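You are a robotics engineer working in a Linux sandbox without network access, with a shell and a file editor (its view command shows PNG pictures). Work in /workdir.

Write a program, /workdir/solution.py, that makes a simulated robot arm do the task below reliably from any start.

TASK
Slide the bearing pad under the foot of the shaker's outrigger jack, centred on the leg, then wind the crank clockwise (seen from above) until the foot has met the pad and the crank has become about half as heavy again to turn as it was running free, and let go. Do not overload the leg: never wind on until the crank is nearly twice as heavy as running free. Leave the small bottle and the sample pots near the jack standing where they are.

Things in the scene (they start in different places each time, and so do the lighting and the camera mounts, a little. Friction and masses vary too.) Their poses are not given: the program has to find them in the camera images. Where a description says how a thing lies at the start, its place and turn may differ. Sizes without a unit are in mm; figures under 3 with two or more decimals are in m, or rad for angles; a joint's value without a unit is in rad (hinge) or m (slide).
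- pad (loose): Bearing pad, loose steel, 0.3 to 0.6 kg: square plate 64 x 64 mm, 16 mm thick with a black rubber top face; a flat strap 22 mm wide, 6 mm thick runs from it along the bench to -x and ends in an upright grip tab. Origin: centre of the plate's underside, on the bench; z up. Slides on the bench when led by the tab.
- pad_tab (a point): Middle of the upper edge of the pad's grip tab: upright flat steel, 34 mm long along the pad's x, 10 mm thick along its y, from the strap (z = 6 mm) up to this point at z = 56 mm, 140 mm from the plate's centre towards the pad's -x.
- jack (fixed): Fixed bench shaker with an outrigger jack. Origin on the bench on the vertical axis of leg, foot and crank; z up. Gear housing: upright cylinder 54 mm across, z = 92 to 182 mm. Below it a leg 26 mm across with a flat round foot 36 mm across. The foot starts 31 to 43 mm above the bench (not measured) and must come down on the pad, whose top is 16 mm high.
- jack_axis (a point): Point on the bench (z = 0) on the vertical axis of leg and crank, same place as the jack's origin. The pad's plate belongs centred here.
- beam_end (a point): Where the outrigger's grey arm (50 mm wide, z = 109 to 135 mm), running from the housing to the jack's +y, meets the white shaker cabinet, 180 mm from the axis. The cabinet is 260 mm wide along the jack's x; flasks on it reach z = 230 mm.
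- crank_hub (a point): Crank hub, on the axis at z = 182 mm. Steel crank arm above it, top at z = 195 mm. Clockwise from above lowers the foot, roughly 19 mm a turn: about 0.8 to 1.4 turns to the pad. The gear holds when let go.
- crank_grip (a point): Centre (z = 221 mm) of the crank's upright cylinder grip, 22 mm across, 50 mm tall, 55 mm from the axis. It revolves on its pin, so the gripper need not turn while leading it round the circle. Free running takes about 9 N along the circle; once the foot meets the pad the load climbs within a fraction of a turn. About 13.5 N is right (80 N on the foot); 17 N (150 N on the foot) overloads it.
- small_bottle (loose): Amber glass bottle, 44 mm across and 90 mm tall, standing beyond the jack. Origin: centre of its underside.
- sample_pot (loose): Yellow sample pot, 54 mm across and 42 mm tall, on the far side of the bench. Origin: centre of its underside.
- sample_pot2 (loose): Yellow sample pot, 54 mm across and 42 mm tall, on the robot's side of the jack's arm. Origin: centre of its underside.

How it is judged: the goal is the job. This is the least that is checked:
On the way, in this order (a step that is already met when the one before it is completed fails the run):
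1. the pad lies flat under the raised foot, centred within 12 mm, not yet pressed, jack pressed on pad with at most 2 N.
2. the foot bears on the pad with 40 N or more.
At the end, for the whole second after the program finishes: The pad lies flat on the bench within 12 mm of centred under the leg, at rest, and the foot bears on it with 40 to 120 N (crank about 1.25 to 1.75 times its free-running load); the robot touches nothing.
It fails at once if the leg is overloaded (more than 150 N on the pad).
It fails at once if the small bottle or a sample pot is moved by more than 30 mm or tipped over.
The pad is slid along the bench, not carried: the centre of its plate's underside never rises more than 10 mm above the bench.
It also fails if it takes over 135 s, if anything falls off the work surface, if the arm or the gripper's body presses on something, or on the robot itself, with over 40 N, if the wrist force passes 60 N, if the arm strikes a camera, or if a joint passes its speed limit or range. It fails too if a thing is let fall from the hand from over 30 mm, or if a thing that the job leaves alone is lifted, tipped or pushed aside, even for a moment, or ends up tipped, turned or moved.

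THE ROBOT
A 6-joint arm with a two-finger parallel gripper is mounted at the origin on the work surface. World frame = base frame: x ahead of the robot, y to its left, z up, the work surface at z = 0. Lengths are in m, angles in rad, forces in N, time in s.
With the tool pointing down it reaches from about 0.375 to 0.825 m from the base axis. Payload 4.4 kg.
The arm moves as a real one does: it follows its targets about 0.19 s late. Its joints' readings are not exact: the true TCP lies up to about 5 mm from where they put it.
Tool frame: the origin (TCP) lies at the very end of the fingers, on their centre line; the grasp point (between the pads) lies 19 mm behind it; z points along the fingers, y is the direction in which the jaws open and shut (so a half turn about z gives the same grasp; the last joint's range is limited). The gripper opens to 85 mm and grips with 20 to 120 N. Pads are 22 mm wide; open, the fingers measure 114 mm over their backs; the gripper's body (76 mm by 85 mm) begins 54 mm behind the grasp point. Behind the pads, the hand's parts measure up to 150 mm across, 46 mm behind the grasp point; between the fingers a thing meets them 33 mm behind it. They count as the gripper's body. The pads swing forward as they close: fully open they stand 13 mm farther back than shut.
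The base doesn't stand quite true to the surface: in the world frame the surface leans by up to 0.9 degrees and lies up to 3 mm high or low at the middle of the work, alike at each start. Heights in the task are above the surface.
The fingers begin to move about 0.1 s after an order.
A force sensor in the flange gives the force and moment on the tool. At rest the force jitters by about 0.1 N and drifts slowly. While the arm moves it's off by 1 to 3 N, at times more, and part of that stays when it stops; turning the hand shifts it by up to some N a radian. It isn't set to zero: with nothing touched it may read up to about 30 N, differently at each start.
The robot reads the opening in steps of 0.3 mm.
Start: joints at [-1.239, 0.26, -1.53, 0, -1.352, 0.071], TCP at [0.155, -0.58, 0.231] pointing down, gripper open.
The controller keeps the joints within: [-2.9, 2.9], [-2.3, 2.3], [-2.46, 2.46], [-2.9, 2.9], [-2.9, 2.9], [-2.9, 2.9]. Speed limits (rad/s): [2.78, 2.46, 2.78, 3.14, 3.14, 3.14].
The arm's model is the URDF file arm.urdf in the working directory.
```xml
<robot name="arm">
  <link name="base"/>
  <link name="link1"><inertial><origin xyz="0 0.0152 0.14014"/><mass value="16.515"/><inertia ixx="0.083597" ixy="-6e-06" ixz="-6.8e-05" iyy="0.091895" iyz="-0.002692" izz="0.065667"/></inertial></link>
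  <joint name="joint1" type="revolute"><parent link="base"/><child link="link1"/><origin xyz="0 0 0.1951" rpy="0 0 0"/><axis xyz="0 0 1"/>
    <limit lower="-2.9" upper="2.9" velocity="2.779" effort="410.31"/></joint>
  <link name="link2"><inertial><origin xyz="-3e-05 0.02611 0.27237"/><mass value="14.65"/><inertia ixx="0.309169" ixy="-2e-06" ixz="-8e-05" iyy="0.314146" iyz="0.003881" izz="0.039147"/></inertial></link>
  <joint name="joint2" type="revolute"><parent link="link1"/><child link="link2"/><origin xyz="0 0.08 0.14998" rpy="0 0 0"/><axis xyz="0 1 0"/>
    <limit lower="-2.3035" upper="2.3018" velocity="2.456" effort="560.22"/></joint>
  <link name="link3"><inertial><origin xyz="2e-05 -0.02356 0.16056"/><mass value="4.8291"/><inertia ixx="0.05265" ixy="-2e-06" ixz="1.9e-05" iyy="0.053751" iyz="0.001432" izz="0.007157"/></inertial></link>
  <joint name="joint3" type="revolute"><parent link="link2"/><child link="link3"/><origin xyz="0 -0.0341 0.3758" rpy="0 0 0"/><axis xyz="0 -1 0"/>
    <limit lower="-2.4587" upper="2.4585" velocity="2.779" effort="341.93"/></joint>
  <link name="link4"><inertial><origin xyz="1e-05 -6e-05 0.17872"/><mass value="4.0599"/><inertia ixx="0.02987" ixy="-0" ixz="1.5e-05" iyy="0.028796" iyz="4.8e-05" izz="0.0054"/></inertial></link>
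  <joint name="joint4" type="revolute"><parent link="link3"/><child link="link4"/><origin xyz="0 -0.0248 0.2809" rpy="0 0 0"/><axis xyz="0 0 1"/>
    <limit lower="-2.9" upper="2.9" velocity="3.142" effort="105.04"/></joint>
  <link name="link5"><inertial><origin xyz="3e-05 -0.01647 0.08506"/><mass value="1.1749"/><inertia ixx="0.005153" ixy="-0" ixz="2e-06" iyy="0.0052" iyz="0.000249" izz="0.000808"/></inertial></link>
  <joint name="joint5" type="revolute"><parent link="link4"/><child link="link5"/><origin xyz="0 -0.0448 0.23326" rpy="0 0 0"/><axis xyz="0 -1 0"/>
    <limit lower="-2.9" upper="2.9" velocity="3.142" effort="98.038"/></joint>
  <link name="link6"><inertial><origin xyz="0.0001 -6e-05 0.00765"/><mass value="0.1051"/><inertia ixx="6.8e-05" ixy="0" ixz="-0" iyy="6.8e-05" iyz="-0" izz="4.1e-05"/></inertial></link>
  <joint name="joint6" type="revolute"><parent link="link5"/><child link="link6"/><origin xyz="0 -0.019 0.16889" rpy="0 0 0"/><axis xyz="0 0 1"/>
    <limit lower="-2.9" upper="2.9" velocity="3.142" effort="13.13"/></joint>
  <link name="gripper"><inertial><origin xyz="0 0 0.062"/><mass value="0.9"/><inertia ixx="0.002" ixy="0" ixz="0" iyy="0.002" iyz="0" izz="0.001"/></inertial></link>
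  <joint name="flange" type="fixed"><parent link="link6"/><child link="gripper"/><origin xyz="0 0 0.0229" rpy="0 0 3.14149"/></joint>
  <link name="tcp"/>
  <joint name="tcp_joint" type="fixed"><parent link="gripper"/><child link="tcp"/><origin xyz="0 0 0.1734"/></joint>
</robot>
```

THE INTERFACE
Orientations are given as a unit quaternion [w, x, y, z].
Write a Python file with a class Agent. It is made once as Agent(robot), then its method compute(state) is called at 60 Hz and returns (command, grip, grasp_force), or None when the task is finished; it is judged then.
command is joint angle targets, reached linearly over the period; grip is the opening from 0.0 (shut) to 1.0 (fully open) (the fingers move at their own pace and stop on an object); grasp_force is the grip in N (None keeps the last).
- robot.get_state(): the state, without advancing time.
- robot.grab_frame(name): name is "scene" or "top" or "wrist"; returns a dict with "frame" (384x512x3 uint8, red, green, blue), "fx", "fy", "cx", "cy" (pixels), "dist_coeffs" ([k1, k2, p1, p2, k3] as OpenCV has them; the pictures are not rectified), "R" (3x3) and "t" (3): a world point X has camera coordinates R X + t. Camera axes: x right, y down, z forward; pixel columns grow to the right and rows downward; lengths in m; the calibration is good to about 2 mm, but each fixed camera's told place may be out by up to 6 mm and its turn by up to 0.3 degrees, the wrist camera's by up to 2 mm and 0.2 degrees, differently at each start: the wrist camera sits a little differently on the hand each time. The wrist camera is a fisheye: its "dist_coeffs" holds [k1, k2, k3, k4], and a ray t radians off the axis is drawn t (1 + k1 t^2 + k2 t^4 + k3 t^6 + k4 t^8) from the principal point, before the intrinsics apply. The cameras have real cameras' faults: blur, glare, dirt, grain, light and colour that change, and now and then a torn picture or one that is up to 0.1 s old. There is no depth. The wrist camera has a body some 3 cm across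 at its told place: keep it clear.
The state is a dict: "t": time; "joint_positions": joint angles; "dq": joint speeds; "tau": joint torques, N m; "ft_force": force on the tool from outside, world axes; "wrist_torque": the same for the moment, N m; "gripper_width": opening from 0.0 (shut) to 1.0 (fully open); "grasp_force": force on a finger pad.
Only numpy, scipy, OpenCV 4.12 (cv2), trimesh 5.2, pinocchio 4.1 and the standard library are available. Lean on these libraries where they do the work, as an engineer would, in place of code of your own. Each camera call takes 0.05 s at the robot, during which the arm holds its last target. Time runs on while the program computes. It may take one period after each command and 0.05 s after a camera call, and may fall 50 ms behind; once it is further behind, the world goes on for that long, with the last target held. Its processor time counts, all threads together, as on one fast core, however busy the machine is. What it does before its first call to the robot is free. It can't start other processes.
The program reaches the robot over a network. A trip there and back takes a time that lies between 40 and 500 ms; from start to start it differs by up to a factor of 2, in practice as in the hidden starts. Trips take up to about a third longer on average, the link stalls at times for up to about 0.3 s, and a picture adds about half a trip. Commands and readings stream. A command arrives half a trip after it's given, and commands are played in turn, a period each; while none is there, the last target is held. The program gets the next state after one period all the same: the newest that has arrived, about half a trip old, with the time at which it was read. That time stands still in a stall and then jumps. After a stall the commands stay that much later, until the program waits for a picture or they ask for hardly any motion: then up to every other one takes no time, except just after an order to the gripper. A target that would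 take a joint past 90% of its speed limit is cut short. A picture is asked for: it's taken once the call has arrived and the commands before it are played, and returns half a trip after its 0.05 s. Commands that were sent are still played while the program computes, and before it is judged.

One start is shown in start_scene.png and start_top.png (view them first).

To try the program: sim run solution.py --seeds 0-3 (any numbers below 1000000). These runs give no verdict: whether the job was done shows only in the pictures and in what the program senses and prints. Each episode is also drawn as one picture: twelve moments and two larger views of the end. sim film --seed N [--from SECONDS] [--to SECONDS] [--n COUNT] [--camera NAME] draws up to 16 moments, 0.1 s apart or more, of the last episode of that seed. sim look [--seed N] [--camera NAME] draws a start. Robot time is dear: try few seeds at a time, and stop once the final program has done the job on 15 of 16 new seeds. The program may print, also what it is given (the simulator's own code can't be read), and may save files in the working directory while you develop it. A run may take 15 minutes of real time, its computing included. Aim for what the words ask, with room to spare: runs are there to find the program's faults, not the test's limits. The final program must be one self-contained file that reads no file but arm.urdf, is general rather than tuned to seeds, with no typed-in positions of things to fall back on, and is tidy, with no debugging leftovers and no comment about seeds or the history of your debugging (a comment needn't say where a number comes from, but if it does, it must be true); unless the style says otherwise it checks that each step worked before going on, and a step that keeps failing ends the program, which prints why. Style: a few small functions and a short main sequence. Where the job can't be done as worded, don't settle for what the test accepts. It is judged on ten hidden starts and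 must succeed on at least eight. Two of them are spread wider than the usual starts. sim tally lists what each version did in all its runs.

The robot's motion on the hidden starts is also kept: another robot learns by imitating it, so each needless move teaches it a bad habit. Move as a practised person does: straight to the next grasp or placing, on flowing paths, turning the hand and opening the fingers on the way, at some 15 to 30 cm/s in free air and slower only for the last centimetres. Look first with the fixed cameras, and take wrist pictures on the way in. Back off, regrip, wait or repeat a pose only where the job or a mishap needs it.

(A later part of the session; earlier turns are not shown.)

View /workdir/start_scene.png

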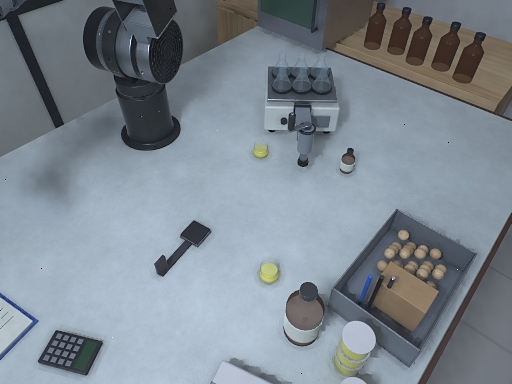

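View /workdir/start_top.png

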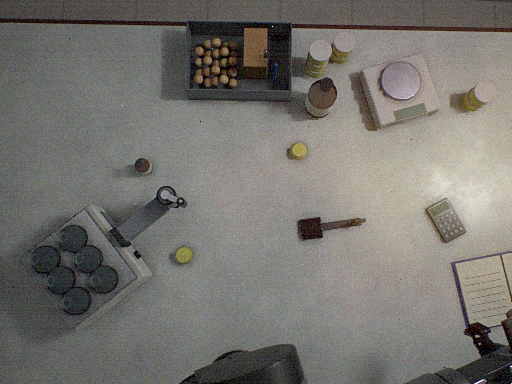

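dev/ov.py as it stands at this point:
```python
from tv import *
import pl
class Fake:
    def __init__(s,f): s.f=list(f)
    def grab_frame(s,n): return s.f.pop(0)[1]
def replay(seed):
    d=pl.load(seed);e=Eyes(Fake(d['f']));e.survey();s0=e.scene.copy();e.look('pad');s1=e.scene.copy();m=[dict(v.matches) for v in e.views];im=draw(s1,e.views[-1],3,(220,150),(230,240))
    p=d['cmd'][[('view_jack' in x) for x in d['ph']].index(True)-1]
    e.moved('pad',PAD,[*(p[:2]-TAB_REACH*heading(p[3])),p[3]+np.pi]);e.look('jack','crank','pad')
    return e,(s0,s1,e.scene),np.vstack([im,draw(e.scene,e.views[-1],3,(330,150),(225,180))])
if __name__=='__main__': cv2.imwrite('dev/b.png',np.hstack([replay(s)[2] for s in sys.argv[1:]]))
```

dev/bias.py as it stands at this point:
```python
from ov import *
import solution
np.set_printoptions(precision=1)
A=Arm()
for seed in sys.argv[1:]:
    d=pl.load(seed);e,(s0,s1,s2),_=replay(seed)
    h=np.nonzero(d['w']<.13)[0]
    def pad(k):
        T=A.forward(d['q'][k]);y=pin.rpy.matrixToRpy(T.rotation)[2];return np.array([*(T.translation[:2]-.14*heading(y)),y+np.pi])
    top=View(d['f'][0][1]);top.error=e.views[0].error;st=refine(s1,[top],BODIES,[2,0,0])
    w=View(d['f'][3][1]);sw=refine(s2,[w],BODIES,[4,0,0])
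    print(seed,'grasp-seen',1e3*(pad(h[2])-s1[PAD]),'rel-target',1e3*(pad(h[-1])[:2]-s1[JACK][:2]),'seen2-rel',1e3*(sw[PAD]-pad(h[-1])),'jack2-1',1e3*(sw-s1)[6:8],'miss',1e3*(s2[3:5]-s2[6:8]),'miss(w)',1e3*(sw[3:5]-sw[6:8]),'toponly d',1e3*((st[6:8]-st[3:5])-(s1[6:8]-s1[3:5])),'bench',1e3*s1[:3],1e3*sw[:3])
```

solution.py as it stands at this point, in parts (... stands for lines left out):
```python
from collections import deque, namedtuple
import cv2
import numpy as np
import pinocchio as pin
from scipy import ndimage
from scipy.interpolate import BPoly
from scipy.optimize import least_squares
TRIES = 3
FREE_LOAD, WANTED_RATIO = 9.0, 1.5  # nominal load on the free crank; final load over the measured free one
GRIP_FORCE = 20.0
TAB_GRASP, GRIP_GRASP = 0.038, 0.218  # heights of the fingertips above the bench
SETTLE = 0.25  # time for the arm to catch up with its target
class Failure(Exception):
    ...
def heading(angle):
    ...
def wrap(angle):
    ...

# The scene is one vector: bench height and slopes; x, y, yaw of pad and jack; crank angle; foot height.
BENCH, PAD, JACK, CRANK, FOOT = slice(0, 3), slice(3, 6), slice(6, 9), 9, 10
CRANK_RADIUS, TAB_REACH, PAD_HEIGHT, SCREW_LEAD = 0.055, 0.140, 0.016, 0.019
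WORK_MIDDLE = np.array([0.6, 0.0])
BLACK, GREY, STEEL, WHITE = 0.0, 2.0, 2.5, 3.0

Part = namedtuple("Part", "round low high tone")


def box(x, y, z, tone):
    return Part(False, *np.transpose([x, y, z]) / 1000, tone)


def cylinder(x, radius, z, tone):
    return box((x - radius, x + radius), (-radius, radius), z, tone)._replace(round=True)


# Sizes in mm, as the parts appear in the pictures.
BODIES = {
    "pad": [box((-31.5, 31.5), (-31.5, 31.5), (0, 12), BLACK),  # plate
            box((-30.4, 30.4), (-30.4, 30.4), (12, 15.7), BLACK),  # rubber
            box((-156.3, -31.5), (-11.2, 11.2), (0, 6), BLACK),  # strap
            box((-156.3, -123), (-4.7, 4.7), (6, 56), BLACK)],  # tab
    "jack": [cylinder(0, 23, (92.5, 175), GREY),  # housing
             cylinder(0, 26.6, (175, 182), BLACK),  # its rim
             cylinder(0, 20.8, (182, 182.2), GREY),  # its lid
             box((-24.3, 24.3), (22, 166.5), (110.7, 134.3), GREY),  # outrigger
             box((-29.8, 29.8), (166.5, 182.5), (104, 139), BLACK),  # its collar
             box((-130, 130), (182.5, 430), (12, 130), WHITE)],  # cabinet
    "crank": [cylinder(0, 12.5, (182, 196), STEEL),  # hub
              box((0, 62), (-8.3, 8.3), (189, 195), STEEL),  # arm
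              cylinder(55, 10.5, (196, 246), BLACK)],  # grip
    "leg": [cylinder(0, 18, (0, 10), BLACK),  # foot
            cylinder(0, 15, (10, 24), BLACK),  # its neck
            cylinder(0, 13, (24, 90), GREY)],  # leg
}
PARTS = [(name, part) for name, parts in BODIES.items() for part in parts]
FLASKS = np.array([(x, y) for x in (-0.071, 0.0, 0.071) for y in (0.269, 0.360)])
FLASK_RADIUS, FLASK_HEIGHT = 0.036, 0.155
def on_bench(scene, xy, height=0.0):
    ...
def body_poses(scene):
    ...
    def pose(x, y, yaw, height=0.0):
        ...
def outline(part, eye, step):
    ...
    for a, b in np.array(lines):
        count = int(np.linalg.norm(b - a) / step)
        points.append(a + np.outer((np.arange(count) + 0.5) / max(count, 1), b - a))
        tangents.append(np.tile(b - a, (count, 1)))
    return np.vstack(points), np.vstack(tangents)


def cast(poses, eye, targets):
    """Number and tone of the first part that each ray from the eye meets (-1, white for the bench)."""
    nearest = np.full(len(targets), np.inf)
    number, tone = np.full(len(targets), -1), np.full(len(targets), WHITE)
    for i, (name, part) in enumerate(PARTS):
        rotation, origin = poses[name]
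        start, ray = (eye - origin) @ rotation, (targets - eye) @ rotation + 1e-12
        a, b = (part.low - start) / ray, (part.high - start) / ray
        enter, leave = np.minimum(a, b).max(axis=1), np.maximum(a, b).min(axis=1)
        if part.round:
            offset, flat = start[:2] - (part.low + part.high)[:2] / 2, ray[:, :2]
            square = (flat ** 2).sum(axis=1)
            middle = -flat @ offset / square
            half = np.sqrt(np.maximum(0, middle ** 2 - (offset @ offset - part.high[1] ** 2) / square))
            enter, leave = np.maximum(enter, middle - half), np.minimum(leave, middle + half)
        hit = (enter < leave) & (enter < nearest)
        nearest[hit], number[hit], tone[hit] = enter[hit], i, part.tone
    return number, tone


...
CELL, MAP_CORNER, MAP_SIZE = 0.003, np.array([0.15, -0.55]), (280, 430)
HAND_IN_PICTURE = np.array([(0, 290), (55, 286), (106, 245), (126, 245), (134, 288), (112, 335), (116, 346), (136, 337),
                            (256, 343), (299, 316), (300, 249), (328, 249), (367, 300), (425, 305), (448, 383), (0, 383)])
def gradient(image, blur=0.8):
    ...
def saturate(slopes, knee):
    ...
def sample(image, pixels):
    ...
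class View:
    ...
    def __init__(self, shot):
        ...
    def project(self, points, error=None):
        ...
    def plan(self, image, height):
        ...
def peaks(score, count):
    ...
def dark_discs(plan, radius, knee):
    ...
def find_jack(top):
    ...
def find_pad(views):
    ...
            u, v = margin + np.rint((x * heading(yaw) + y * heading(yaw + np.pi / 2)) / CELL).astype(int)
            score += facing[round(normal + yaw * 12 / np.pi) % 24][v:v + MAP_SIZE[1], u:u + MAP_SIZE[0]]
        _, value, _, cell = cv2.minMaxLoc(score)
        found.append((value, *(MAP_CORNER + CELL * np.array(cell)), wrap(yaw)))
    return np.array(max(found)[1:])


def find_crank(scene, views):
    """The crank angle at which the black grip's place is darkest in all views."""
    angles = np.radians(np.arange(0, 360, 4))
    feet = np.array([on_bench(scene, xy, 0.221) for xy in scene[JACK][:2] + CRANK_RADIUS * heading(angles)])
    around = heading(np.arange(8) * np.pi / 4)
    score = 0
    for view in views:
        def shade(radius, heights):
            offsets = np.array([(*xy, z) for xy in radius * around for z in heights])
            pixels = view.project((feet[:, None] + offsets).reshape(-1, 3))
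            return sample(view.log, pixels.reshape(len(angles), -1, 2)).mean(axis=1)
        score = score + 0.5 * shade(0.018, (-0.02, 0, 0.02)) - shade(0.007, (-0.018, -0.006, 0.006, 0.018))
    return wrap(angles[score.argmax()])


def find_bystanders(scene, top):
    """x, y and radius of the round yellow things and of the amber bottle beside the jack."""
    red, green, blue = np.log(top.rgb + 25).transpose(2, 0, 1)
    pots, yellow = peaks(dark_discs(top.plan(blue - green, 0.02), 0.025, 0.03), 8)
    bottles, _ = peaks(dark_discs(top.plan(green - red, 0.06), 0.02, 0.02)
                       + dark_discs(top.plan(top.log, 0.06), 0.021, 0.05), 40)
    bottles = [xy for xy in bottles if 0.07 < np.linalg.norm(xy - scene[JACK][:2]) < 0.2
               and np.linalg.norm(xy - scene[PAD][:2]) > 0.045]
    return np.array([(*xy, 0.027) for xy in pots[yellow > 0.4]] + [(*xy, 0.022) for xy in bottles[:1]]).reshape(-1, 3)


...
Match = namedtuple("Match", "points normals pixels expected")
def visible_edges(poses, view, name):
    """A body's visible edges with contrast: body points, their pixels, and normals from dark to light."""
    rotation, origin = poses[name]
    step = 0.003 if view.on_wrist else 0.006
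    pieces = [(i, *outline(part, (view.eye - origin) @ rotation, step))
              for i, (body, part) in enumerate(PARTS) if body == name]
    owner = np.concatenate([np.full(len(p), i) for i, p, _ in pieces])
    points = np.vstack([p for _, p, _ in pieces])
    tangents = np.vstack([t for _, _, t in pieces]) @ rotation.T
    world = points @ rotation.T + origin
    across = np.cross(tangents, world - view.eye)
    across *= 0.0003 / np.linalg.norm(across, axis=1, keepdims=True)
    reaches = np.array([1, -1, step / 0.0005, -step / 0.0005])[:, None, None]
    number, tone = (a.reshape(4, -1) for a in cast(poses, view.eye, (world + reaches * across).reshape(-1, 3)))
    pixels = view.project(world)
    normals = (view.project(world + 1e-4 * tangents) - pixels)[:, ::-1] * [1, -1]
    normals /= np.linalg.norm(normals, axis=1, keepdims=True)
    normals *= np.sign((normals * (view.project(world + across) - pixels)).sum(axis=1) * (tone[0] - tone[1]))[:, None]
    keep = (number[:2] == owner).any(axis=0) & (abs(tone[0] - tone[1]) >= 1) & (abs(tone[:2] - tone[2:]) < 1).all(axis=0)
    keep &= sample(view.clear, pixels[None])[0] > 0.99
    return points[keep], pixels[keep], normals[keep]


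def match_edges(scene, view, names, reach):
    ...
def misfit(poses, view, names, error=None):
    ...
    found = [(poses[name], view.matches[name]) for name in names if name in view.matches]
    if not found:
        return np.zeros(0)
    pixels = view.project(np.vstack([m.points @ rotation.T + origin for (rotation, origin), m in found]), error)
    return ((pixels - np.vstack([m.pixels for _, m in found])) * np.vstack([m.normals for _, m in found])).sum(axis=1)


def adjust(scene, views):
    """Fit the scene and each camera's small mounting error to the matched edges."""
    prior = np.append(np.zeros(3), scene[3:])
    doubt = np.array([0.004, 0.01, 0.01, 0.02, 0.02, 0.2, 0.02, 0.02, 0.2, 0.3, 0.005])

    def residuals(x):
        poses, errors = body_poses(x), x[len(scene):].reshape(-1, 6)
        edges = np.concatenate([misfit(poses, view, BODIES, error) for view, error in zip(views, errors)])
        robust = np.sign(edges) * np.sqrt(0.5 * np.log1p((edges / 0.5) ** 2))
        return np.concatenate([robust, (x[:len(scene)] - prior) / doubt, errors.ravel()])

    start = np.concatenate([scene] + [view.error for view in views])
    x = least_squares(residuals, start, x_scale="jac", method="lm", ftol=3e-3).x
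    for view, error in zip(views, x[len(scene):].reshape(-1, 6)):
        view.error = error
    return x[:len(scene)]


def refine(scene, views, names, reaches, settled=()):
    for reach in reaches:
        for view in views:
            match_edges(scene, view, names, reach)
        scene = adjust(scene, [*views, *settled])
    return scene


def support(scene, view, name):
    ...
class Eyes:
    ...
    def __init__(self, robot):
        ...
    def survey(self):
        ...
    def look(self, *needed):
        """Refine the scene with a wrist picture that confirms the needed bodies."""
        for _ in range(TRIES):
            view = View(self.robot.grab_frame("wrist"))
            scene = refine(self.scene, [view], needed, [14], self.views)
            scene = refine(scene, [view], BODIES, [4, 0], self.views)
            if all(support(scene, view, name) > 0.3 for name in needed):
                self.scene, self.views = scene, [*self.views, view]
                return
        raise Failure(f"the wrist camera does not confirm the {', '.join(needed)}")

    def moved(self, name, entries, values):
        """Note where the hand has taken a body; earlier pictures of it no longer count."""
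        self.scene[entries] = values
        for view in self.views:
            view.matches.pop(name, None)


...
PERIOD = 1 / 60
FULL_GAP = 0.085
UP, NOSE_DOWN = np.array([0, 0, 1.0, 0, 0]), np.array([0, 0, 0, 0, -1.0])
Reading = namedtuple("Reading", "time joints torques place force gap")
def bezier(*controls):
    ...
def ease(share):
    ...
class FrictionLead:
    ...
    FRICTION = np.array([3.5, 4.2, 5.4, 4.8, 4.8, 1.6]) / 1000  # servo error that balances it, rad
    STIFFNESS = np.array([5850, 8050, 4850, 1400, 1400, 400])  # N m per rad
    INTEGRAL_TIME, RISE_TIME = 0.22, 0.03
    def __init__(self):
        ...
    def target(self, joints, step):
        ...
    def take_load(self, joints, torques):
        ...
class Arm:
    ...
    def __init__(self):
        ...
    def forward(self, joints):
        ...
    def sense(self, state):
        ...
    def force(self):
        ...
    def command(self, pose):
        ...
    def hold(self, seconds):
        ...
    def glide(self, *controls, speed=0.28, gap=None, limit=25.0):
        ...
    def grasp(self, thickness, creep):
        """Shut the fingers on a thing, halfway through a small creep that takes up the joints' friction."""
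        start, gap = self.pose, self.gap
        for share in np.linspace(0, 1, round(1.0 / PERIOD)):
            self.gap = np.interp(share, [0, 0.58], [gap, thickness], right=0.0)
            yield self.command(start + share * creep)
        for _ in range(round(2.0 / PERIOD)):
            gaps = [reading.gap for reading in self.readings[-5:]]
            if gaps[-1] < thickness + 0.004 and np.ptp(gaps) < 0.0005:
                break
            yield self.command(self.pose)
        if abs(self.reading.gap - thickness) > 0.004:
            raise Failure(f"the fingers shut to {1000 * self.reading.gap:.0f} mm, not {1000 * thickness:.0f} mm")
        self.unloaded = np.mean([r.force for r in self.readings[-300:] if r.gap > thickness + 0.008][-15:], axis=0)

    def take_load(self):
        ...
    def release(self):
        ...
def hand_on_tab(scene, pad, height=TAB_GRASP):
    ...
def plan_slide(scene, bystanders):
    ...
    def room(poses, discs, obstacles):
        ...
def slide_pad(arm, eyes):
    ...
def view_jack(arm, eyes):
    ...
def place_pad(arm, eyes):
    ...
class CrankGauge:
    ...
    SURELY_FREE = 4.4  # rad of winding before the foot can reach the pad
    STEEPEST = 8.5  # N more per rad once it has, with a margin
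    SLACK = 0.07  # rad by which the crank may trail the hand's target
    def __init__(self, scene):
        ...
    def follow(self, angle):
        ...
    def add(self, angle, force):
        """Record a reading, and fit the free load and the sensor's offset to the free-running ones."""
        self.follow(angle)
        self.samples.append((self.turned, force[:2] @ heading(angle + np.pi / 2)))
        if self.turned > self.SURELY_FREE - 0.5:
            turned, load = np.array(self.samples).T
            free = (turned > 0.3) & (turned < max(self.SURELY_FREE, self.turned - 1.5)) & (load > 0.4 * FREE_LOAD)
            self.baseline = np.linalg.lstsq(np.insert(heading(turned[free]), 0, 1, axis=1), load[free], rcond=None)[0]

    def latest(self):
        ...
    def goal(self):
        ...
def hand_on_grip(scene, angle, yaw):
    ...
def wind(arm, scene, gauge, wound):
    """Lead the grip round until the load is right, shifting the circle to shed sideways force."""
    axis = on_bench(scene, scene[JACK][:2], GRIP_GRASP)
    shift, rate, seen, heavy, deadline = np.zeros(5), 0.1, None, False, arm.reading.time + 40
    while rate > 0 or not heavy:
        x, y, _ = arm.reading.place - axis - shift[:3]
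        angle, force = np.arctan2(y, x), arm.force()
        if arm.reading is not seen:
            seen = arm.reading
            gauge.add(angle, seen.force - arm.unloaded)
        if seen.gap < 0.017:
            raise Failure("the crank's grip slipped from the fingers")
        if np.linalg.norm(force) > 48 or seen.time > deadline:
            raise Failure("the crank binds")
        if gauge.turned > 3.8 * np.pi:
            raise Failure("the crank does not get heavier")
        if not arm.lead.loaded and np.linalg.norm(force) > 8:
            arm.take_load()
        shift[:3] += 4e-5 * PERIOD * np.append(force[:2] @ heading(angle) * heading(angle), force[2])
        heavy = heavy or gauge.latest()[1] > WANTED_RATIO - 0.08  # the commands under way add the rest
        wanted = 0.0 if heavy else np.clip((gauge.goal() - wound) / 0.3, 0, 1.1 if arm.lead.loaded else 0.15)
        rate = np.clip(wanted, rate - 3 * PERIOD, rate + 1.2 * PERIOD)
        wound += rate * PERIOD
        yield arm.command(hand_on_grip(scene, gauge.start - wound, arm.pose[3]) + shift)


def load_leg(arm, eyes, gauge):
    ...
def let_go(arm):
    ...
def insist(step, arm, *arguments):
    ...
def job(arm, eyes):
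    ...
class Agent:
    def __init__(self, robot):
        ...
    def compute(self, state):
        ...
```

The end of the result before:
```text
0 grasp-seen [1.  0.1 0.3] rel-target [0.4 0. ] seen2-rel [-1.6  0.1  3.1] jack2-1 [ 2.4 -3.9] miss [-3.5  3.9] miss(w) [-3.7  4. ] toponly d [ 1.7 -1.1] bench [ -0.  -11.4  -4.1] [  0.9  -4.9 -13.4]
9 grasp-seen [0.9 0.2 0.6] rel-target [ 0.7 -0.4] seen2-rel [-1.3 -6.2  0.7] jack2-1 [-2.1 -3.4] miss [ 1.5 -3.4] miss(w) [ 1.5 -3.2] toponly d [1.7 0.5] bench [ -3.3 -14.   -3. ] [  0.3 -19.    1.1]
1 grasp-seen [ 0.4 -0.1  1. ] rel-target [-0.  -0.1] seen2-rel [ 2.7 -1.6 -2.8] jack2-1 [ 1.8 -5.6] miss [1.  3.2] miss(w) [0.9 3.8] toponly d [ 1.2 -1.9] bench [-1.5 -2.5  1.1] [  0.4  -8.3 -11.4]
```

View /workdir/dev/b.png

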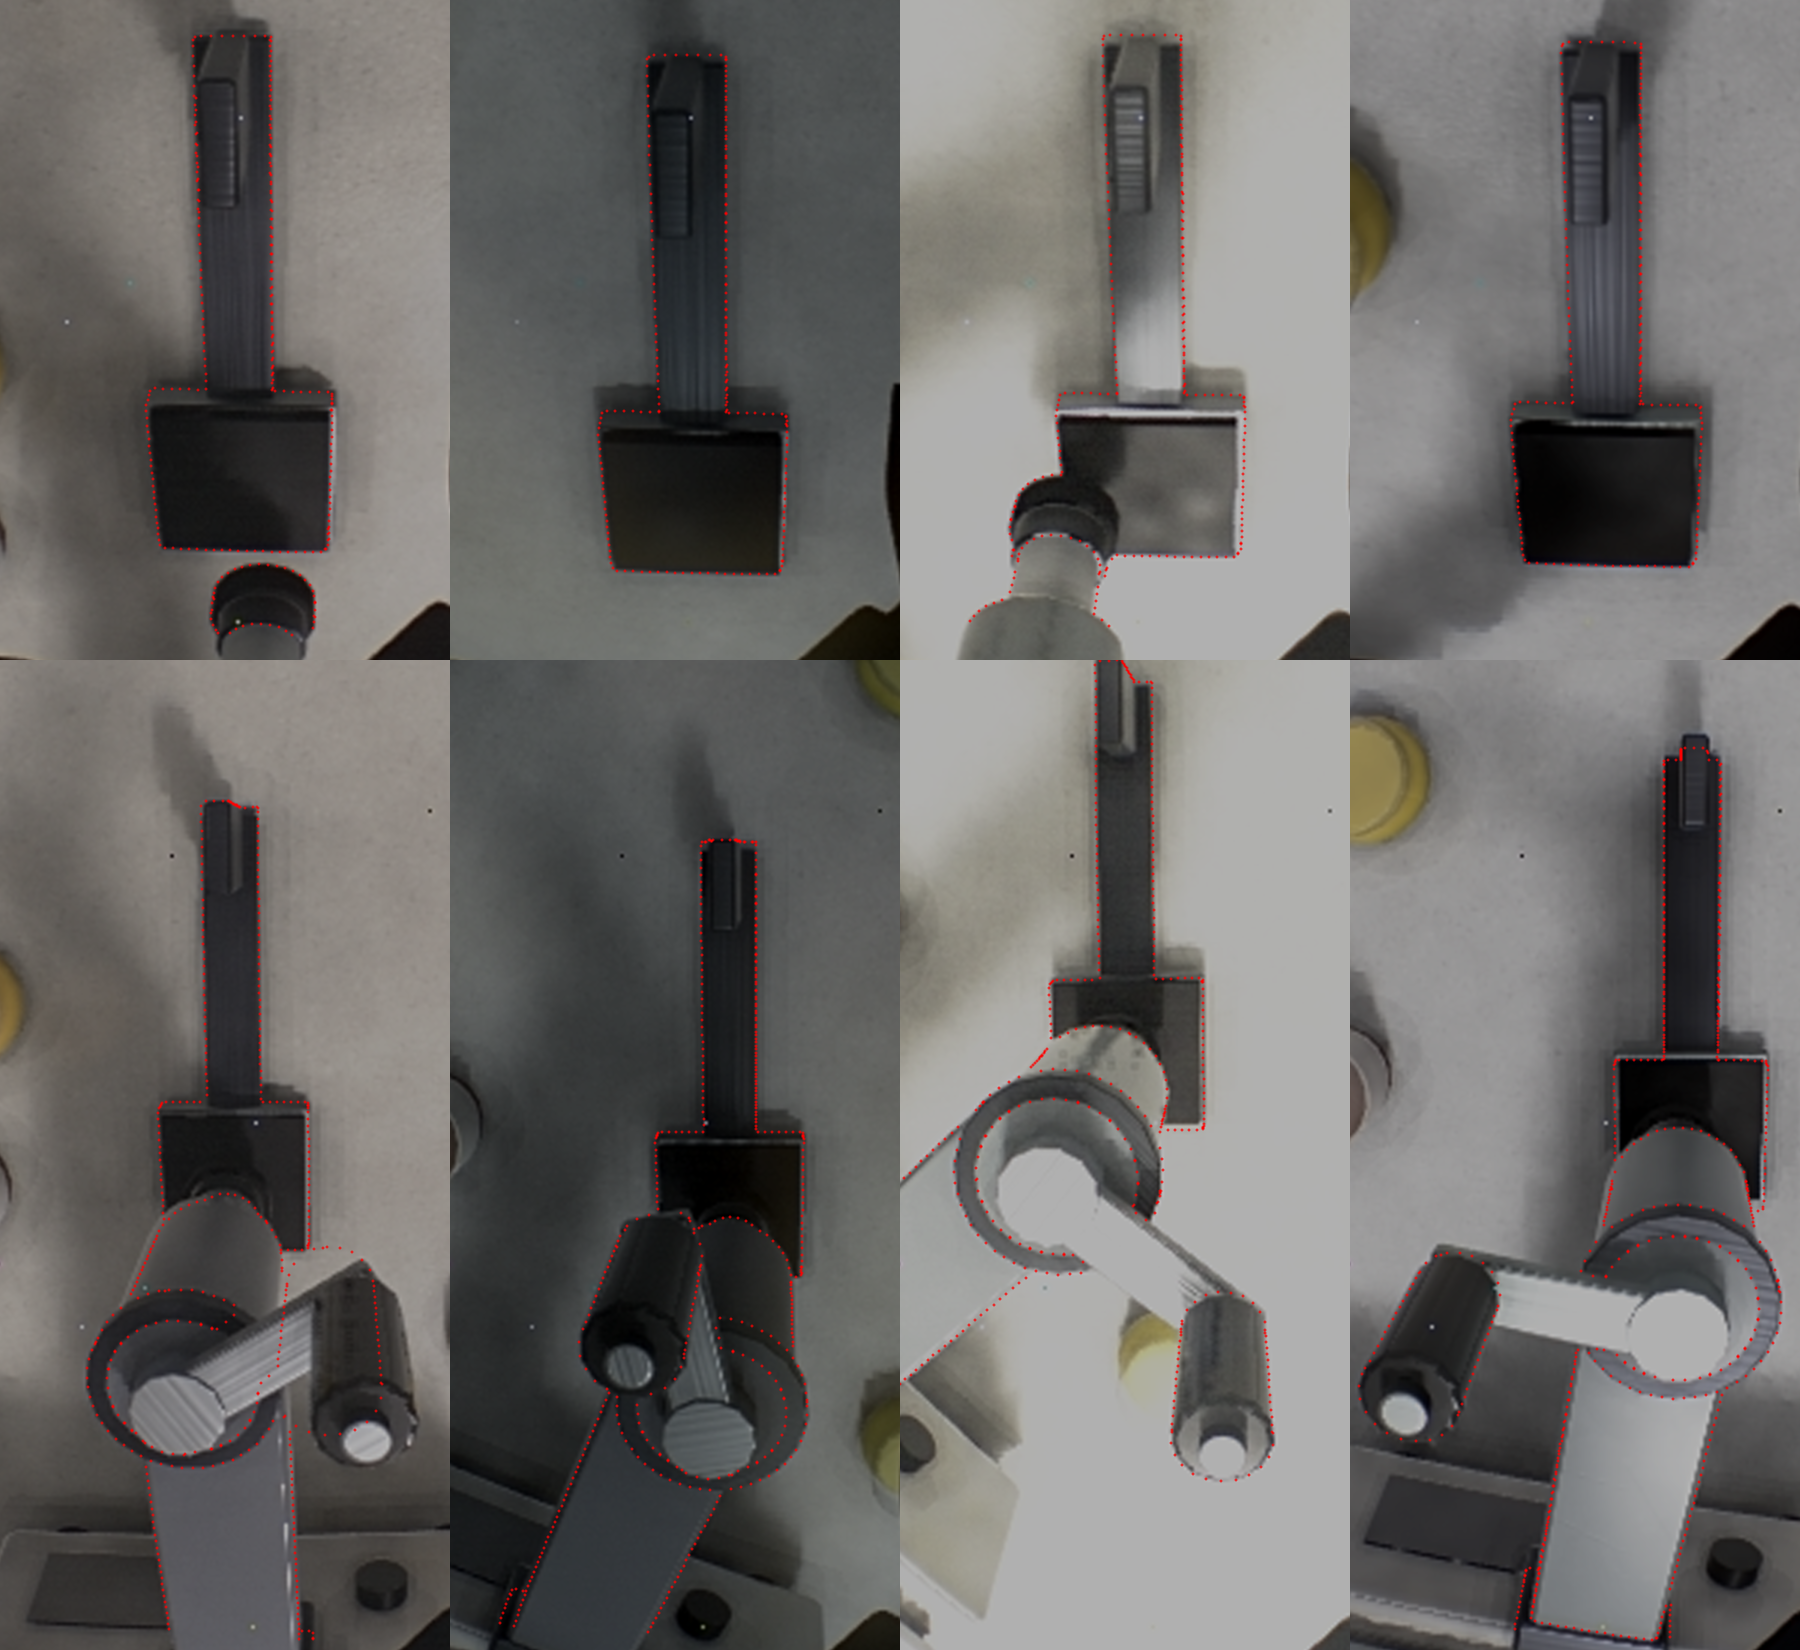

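```bash
cd /workdir; python - <<'E'
s=open('solution.py').read()
s=s.replace('''"round low high tone")''','''"round low high tone close_tone")''')
s=s.replace('''def box(x, y, z, tone):
    return Part(False, *np.transpose([x, y, z]) / 1000, tone)''','''def box(x, y, z, tone, close_tone=None):
    return Part(False, *np.transpose([x, y, z]) / 1000, tone, close_tone or tone)''')
s=s.replace("(0, 12), BLACK),  # plate","(0, 12), BLACK, STEEL),  # plate; its sides look lighter from close by")
s=s.replace('''def cast(poses, eye, targets):
    """Number and tone of the first part that each ray from the eye meets (-1, white for the bench)."""''','''def cast(poses, view, targets):
    """Number and tone of the first part that each ray from the camera meets (-1, white for the bench)."""''')
s=s.replace("(eye - origin) @ rotation, (targets - eye)","(view.eye - origin) @ rotation, (targets - view.eye)").replace("cast(poses, view.eye,","cast(poses, view,")
s=s.replace("enter[hit], i, part.tone","enter[hit], i, part.close_tone if view.on_wrist else part.tone")
a=s.index("def find_crank");b=s.index("def find_bystanders")
s=s[:a]+'''def find_crank(scene, views, within=np.pi):
    """The crank angle, near the present estimate, at which the dark grip and its outline show best."""
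    angles = scene[CRANK] + np.linspace(-within, within, 180)
    middles = np.array([on_bench(scene, xy, 0.221) for xy in scene[JACK][:2] + CRANK_RADIUS * heading(angles)])
    half = np.linspace(-1.3, 1.3, 7)
    turn, rise = np.transpose([(a, 0.025) for a in half] + [(np.pi + a, -0.025) for a in half]
                              + [(a, z) for a in (-np.pi / 2, np.pi / 2) for z in np.linspace(-0.02, 0.02, 5)])
    score = 0
    for view in views:
        x, y, _ = (middles - view.eye).T
        outward = np.insert(heading(np.arctan2(y, x)[:, None] + turn), 2, 0, axis=2)
        core = middles[:, None] + np.outer(rise, [0, 0, 1])
        inner, rim, outer = (view.project((core + radius * outward).reshape(-1, 3)).reshape(len(angles), -1, 2)
                             for radius in (0.007, 0.0105, 0.016))
        agreement = (sample(view.edges, rim) * saturate(outer - inner, 0)).sum(axis=2)
        contrast = np.tanh(sample(view.log, outer) - sample(view.log, inner))
        score = score + ((agreement + contrast) * sample(view.clear, rim)).mean(axis=1)
    return wrap(angles[score.argmax()])


'''+s[b:]
s=s.replace("def adjust(scene, views):","def adjust(scene, views, tolerance):").replace("np.sqrt(0.5 * np.log1p((edges / 0.5) ** 2))","np.sqrt(0.5 * np.log1p((edges / tolerance) ** 2))")
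s=s.replace("adjust(scene, [*views, *settled])","adjust(scene, [*views, *settled], 0.5 + reach / 6)")
s=s.replace("                scene = refine(self.scene","XX")
s=s.replace('''            scene = refine(self.scene, [view], needed, [14], self.views)
            scene = refine(scene, [view], BODIES, [4, 0], self.views)
            if all(support(scene, view, name) > 0.3 for''','''            scene = refine(self.scene, [view], [name for name in needed if name != "crank"], [15], self.views)
            if "crank" in needed:
                scene[CRANK] = find_crank(scene, [view], within=1.0)
                self.moved("crank", CRANK, scene[CRANK])
            scene = refine(scene, [view], BODIES, [4, 0], self.views)
            if all(support(scene, view, name) > 0.35 for''')
s=s.replace('''"""Note where the hand has taken a body; earlier pictures of it no longer count."""''','''"""Give a body a new place; earlier pictures of it no longer count."""''')
s=s.replace("if r.gap > thickness + 0.008][-15:]","if r.gap > gap - 0.006][-15:]")
s=s.replace(" & (load > 0.4 * FREE_LOAD)","").replace("        if arm.reading is not seen:\n            seen = arm.reading\n            gauge.add(angle, seen.force - arm.unloaded)\n","        if arm.reading is not seen and arm.lead.loaded:\n            gauge.add(angle, arm.reading.force - arm.unloaded)\n        seen = arm.reading\n")
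open('solution.py','w').write(s)
E
cat > dev/all.py <<'E'
from ov import *
for i in range(16):
    d=L(i);e=Eyes(Fake([(0,d['top']),(0,d['scene'])]*3));e.survey();print(i,e.scene,np.round([support(e.scene,v,n) for v in e.views for n in BODIES],2))
for s in sys.argv[1:]:
    e,(s0,s1,s2),_=replay(s);print(s,s0[9:],s2[9:],np.round([support(s2,e.views[-1],n) for n in BODIES],2))
E
python dev/all.py 4 2 0 11 13 9 1;python dev/ov.py 9 1 0 13; python dev/bias.py 4 2 11 13 0 9 1
```

View /workdir/dev/b.png

```text
0 [-0.001 -0.008 -0.006  0.535 -0.062  2.194  0.56  -0.05  -0.378  2.927  0.035] [0.98 0.65 1.   0.   0.84 0.56 0.89 1.  ]
1 [-0.003 -0.     0.016  0.513 -0.044  2.211  0.622  0.121  0.237 -0.7    0.029] [0.99 0.76 0.93 0.   0.87 0.34 0.81 0.88]
2 [-0.002 -0.005 -0.007  0.503 -0.316  1.153  0.591  0.02  -0.329 -2.443  0.037] [0.99 0.75 0.83 0.   0.92 0.87 0.9  0.96]
3 [-0.002 -0.006 -0.007  0.485 -0.237  1.998  0.578  0.022  0.12   0.026  0.042] [0.96 0.77 0.73 0.   0.94 0.69 0.8  1.  ]
4 [-0.003 -0.006 -0.005  0.517 -0.161  2.234  0.571  0.001 -0.373 -2.517  0.035] [0.92 0.76 0.86 0.   0.99 0.93 1.   1.  ]
5 [-0.001 -0.008 -0.     0.428 -0.201  1.239  0.558  0.047 -0.076  0.009  0.04 ] [0.99 0.69 0.9  0.   0.95 0.41 0.74 0.87]
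6 [-0.002 -0.005 -0.007  0.48  -0.172  1.935  0.588 -0.051 -0.13   2.494  0.031] [0.98 0.7  0.86 0.   1.   0.88 1.   0.96]
7 [-0.002 -0.005 -0.007  0.474 -0.158  1.739  0.567  0.189 -0.033 -0.932  0.04 ] [0.96 0.81 0.97 0.   0.99 0.7  0.82 1.  ]
8 [-0.003 -0.003 -0.007  0.533 -0.253  1.029  0.495  0.086  0.197 -3.001  0.032] [0.99 0.71 0.9  0.   0.9  0.8  0.9  1.  ]
9 [-0.002 -0.006 -0.003  0.682 -0.099  1.515  0.677 -0.063 -0.025 -2.313  0.036] [0.99 0.73 0.26 0.   0.81 0.67 0.67 1.  ]
10 [-0.002 -0.006 -0.     0.457 -0.053  1.831  0.58  -0.02  -0.276 -2.036  0.038] [0.98 0.8  1.   0.   0.66 0.74 0.87 0.95]
11 [-0.004 -0.008 -0.007  0.518 -0.134  1.948  0.414 -0.007 -0.42  -0.729  0.042] [0.97 0.79 0.9  0.   1.   0.96 0.83 1.  ]
12 [-0.003 -0.001 -0.006  0.63  -0.076  1.903  0.544  0.042 -0.224 -1.33   0.04 ] [0.93 0.72 0.93 0.   0.94 0.86 0.91 1.  ]
13 [-0.002 -0.002 -0.008  0.6   -0.123  2.105  0.613 -0.005 -0.244 -0.264  0.043] [1.   0.64 0.97 0.   0.93 0.7  0.89 1.  ]
14 [-0.    -0.006 -0.007  0.56  -0.176  1.761  0.506 -0.034  0.292 -1.995  0.036] [0.94 0.76 0.9  0.   0.99 0.85 1.   0.96]
15 [-0.    -0.004 -0.005  0.485 -0.055  2.018  0.553  0.163 -0.261 -2.259  0.038] [0.91 0.61 1.   0.   0.99 0.91 0.93 0.91]
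4 [-2.517  0.035] [-2.507  0.036] [0.69 0.82 0.76 0.  ]
2 [-2.443  0.037] [-2.478  0.037] [0.93 0.62 0.79 0.  ]
0 [2.928 0.035] [2.926 0.032] [0.92 0.78 0.92 0.  ]
11 [-0.729  0.042] [-0.72   0.042] [0.76 0.79 0.92 0.  ]
13 [-0.264  0.043] [-0.276  0.043] [0.92 0.6  0.65 0.  ]
9 [-2.313  0.036] [-2.626  0.034] [0.97 0.6  0.8  0.  ]
1 [-0.7    0.029] [-0.747  0.025] [0.95 0.55 0.76 0.17]
4 grasp-seen [-2.4  5.4 -1.7] rel-target [-3.1  6.2] seen2-rel [ 1.9 -5.9  8.1] jack2-1 [ 2.1 -3.2] miss [-3.1  3.5] miss(w) [-3.3  3.5] toponly d [ 3.2 -1.7] bench [-0.9 -9.2 -2.4] [ -1.3  -3.8 -10.9]
2 grasp-seen [0.4 1.  6.8] rel-target [-0.3  3.2] seen2-rel [-2.8 -3.8 -1.9] jack2-1 [ 0.9 -3.3] miss [-4.4  2.6] miss(w) [-3.9  2.7] toponly d [0.2 1.2] bench [-1.8 -6.8 -5.1] [-2.6 -6.  -3.6]
11 grasp-seen [-0.8  7.7 -1.3] rel-target [-3.8  9.8] seen2-rel [ 0.2 -6.3  2.8] jack2-1 [1.3 0.9] miss [-5.1  2.4] miss(w) [-4.9  2.5] toponly d [0.3 2.3] bench [ 0.4 -5.4 -8.3] [ -1.9  -7.2 -11.9]
13 grasp-seen [-0.7  1.8  4.2] rel-target [-3.   3.8] seen2-rel [-2.  -2.6 -2.4] jack2-1 [-1.1 -0.2] miss [-4.2  1.3] miss(w) [-4.   1.3] toponly d [-0.3  1.4] bench [ -0.7  -3.4 -13.5] [  0.4 -17.2  -8.6]
0 grasp-seen [ 1.7 -2.2  6.5] rel-target [ 1.8 -2.6] seen2-rel [-1.2 -2.5 11.4] jack2-1 [ 3.9 -6.5] miss [-3.2  1.4] miss(w) [-3.3  1.5] toponly d [ 2.7 -1.4] bench [ -2.3 -13.   -1.4] [  1.   -4.5 -13.3]
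9 grasp-seen [ 1.9  2.1 -1.5] rel-target [1.  1.4] seen2-rel [-1.5 -5.8 -2.8] jack2-1 [-0.9 -4.3] miss [ 0.5 -1.1] miss(w) [ 0.4 -0.1] toponly d [ 0.8 -0. ] bench [-2.4 -6.7 -2.2] [ 1.1 -9.3 -7.9]
1 grasp-seen [ 0.3 -0.5  3.3] rel-target [ 0.5 -2.7] seen2-rel [ 2.4 -1.4 -2.1] jack2-1 [ 3. -9.] miss [-0.5  4.8] miss(w) [-0.1  4.8] toponly d [ 1.8 -3.7] bench [-1.7 -3.9 13.1] [  1.9  -8.1 -10.6]
```

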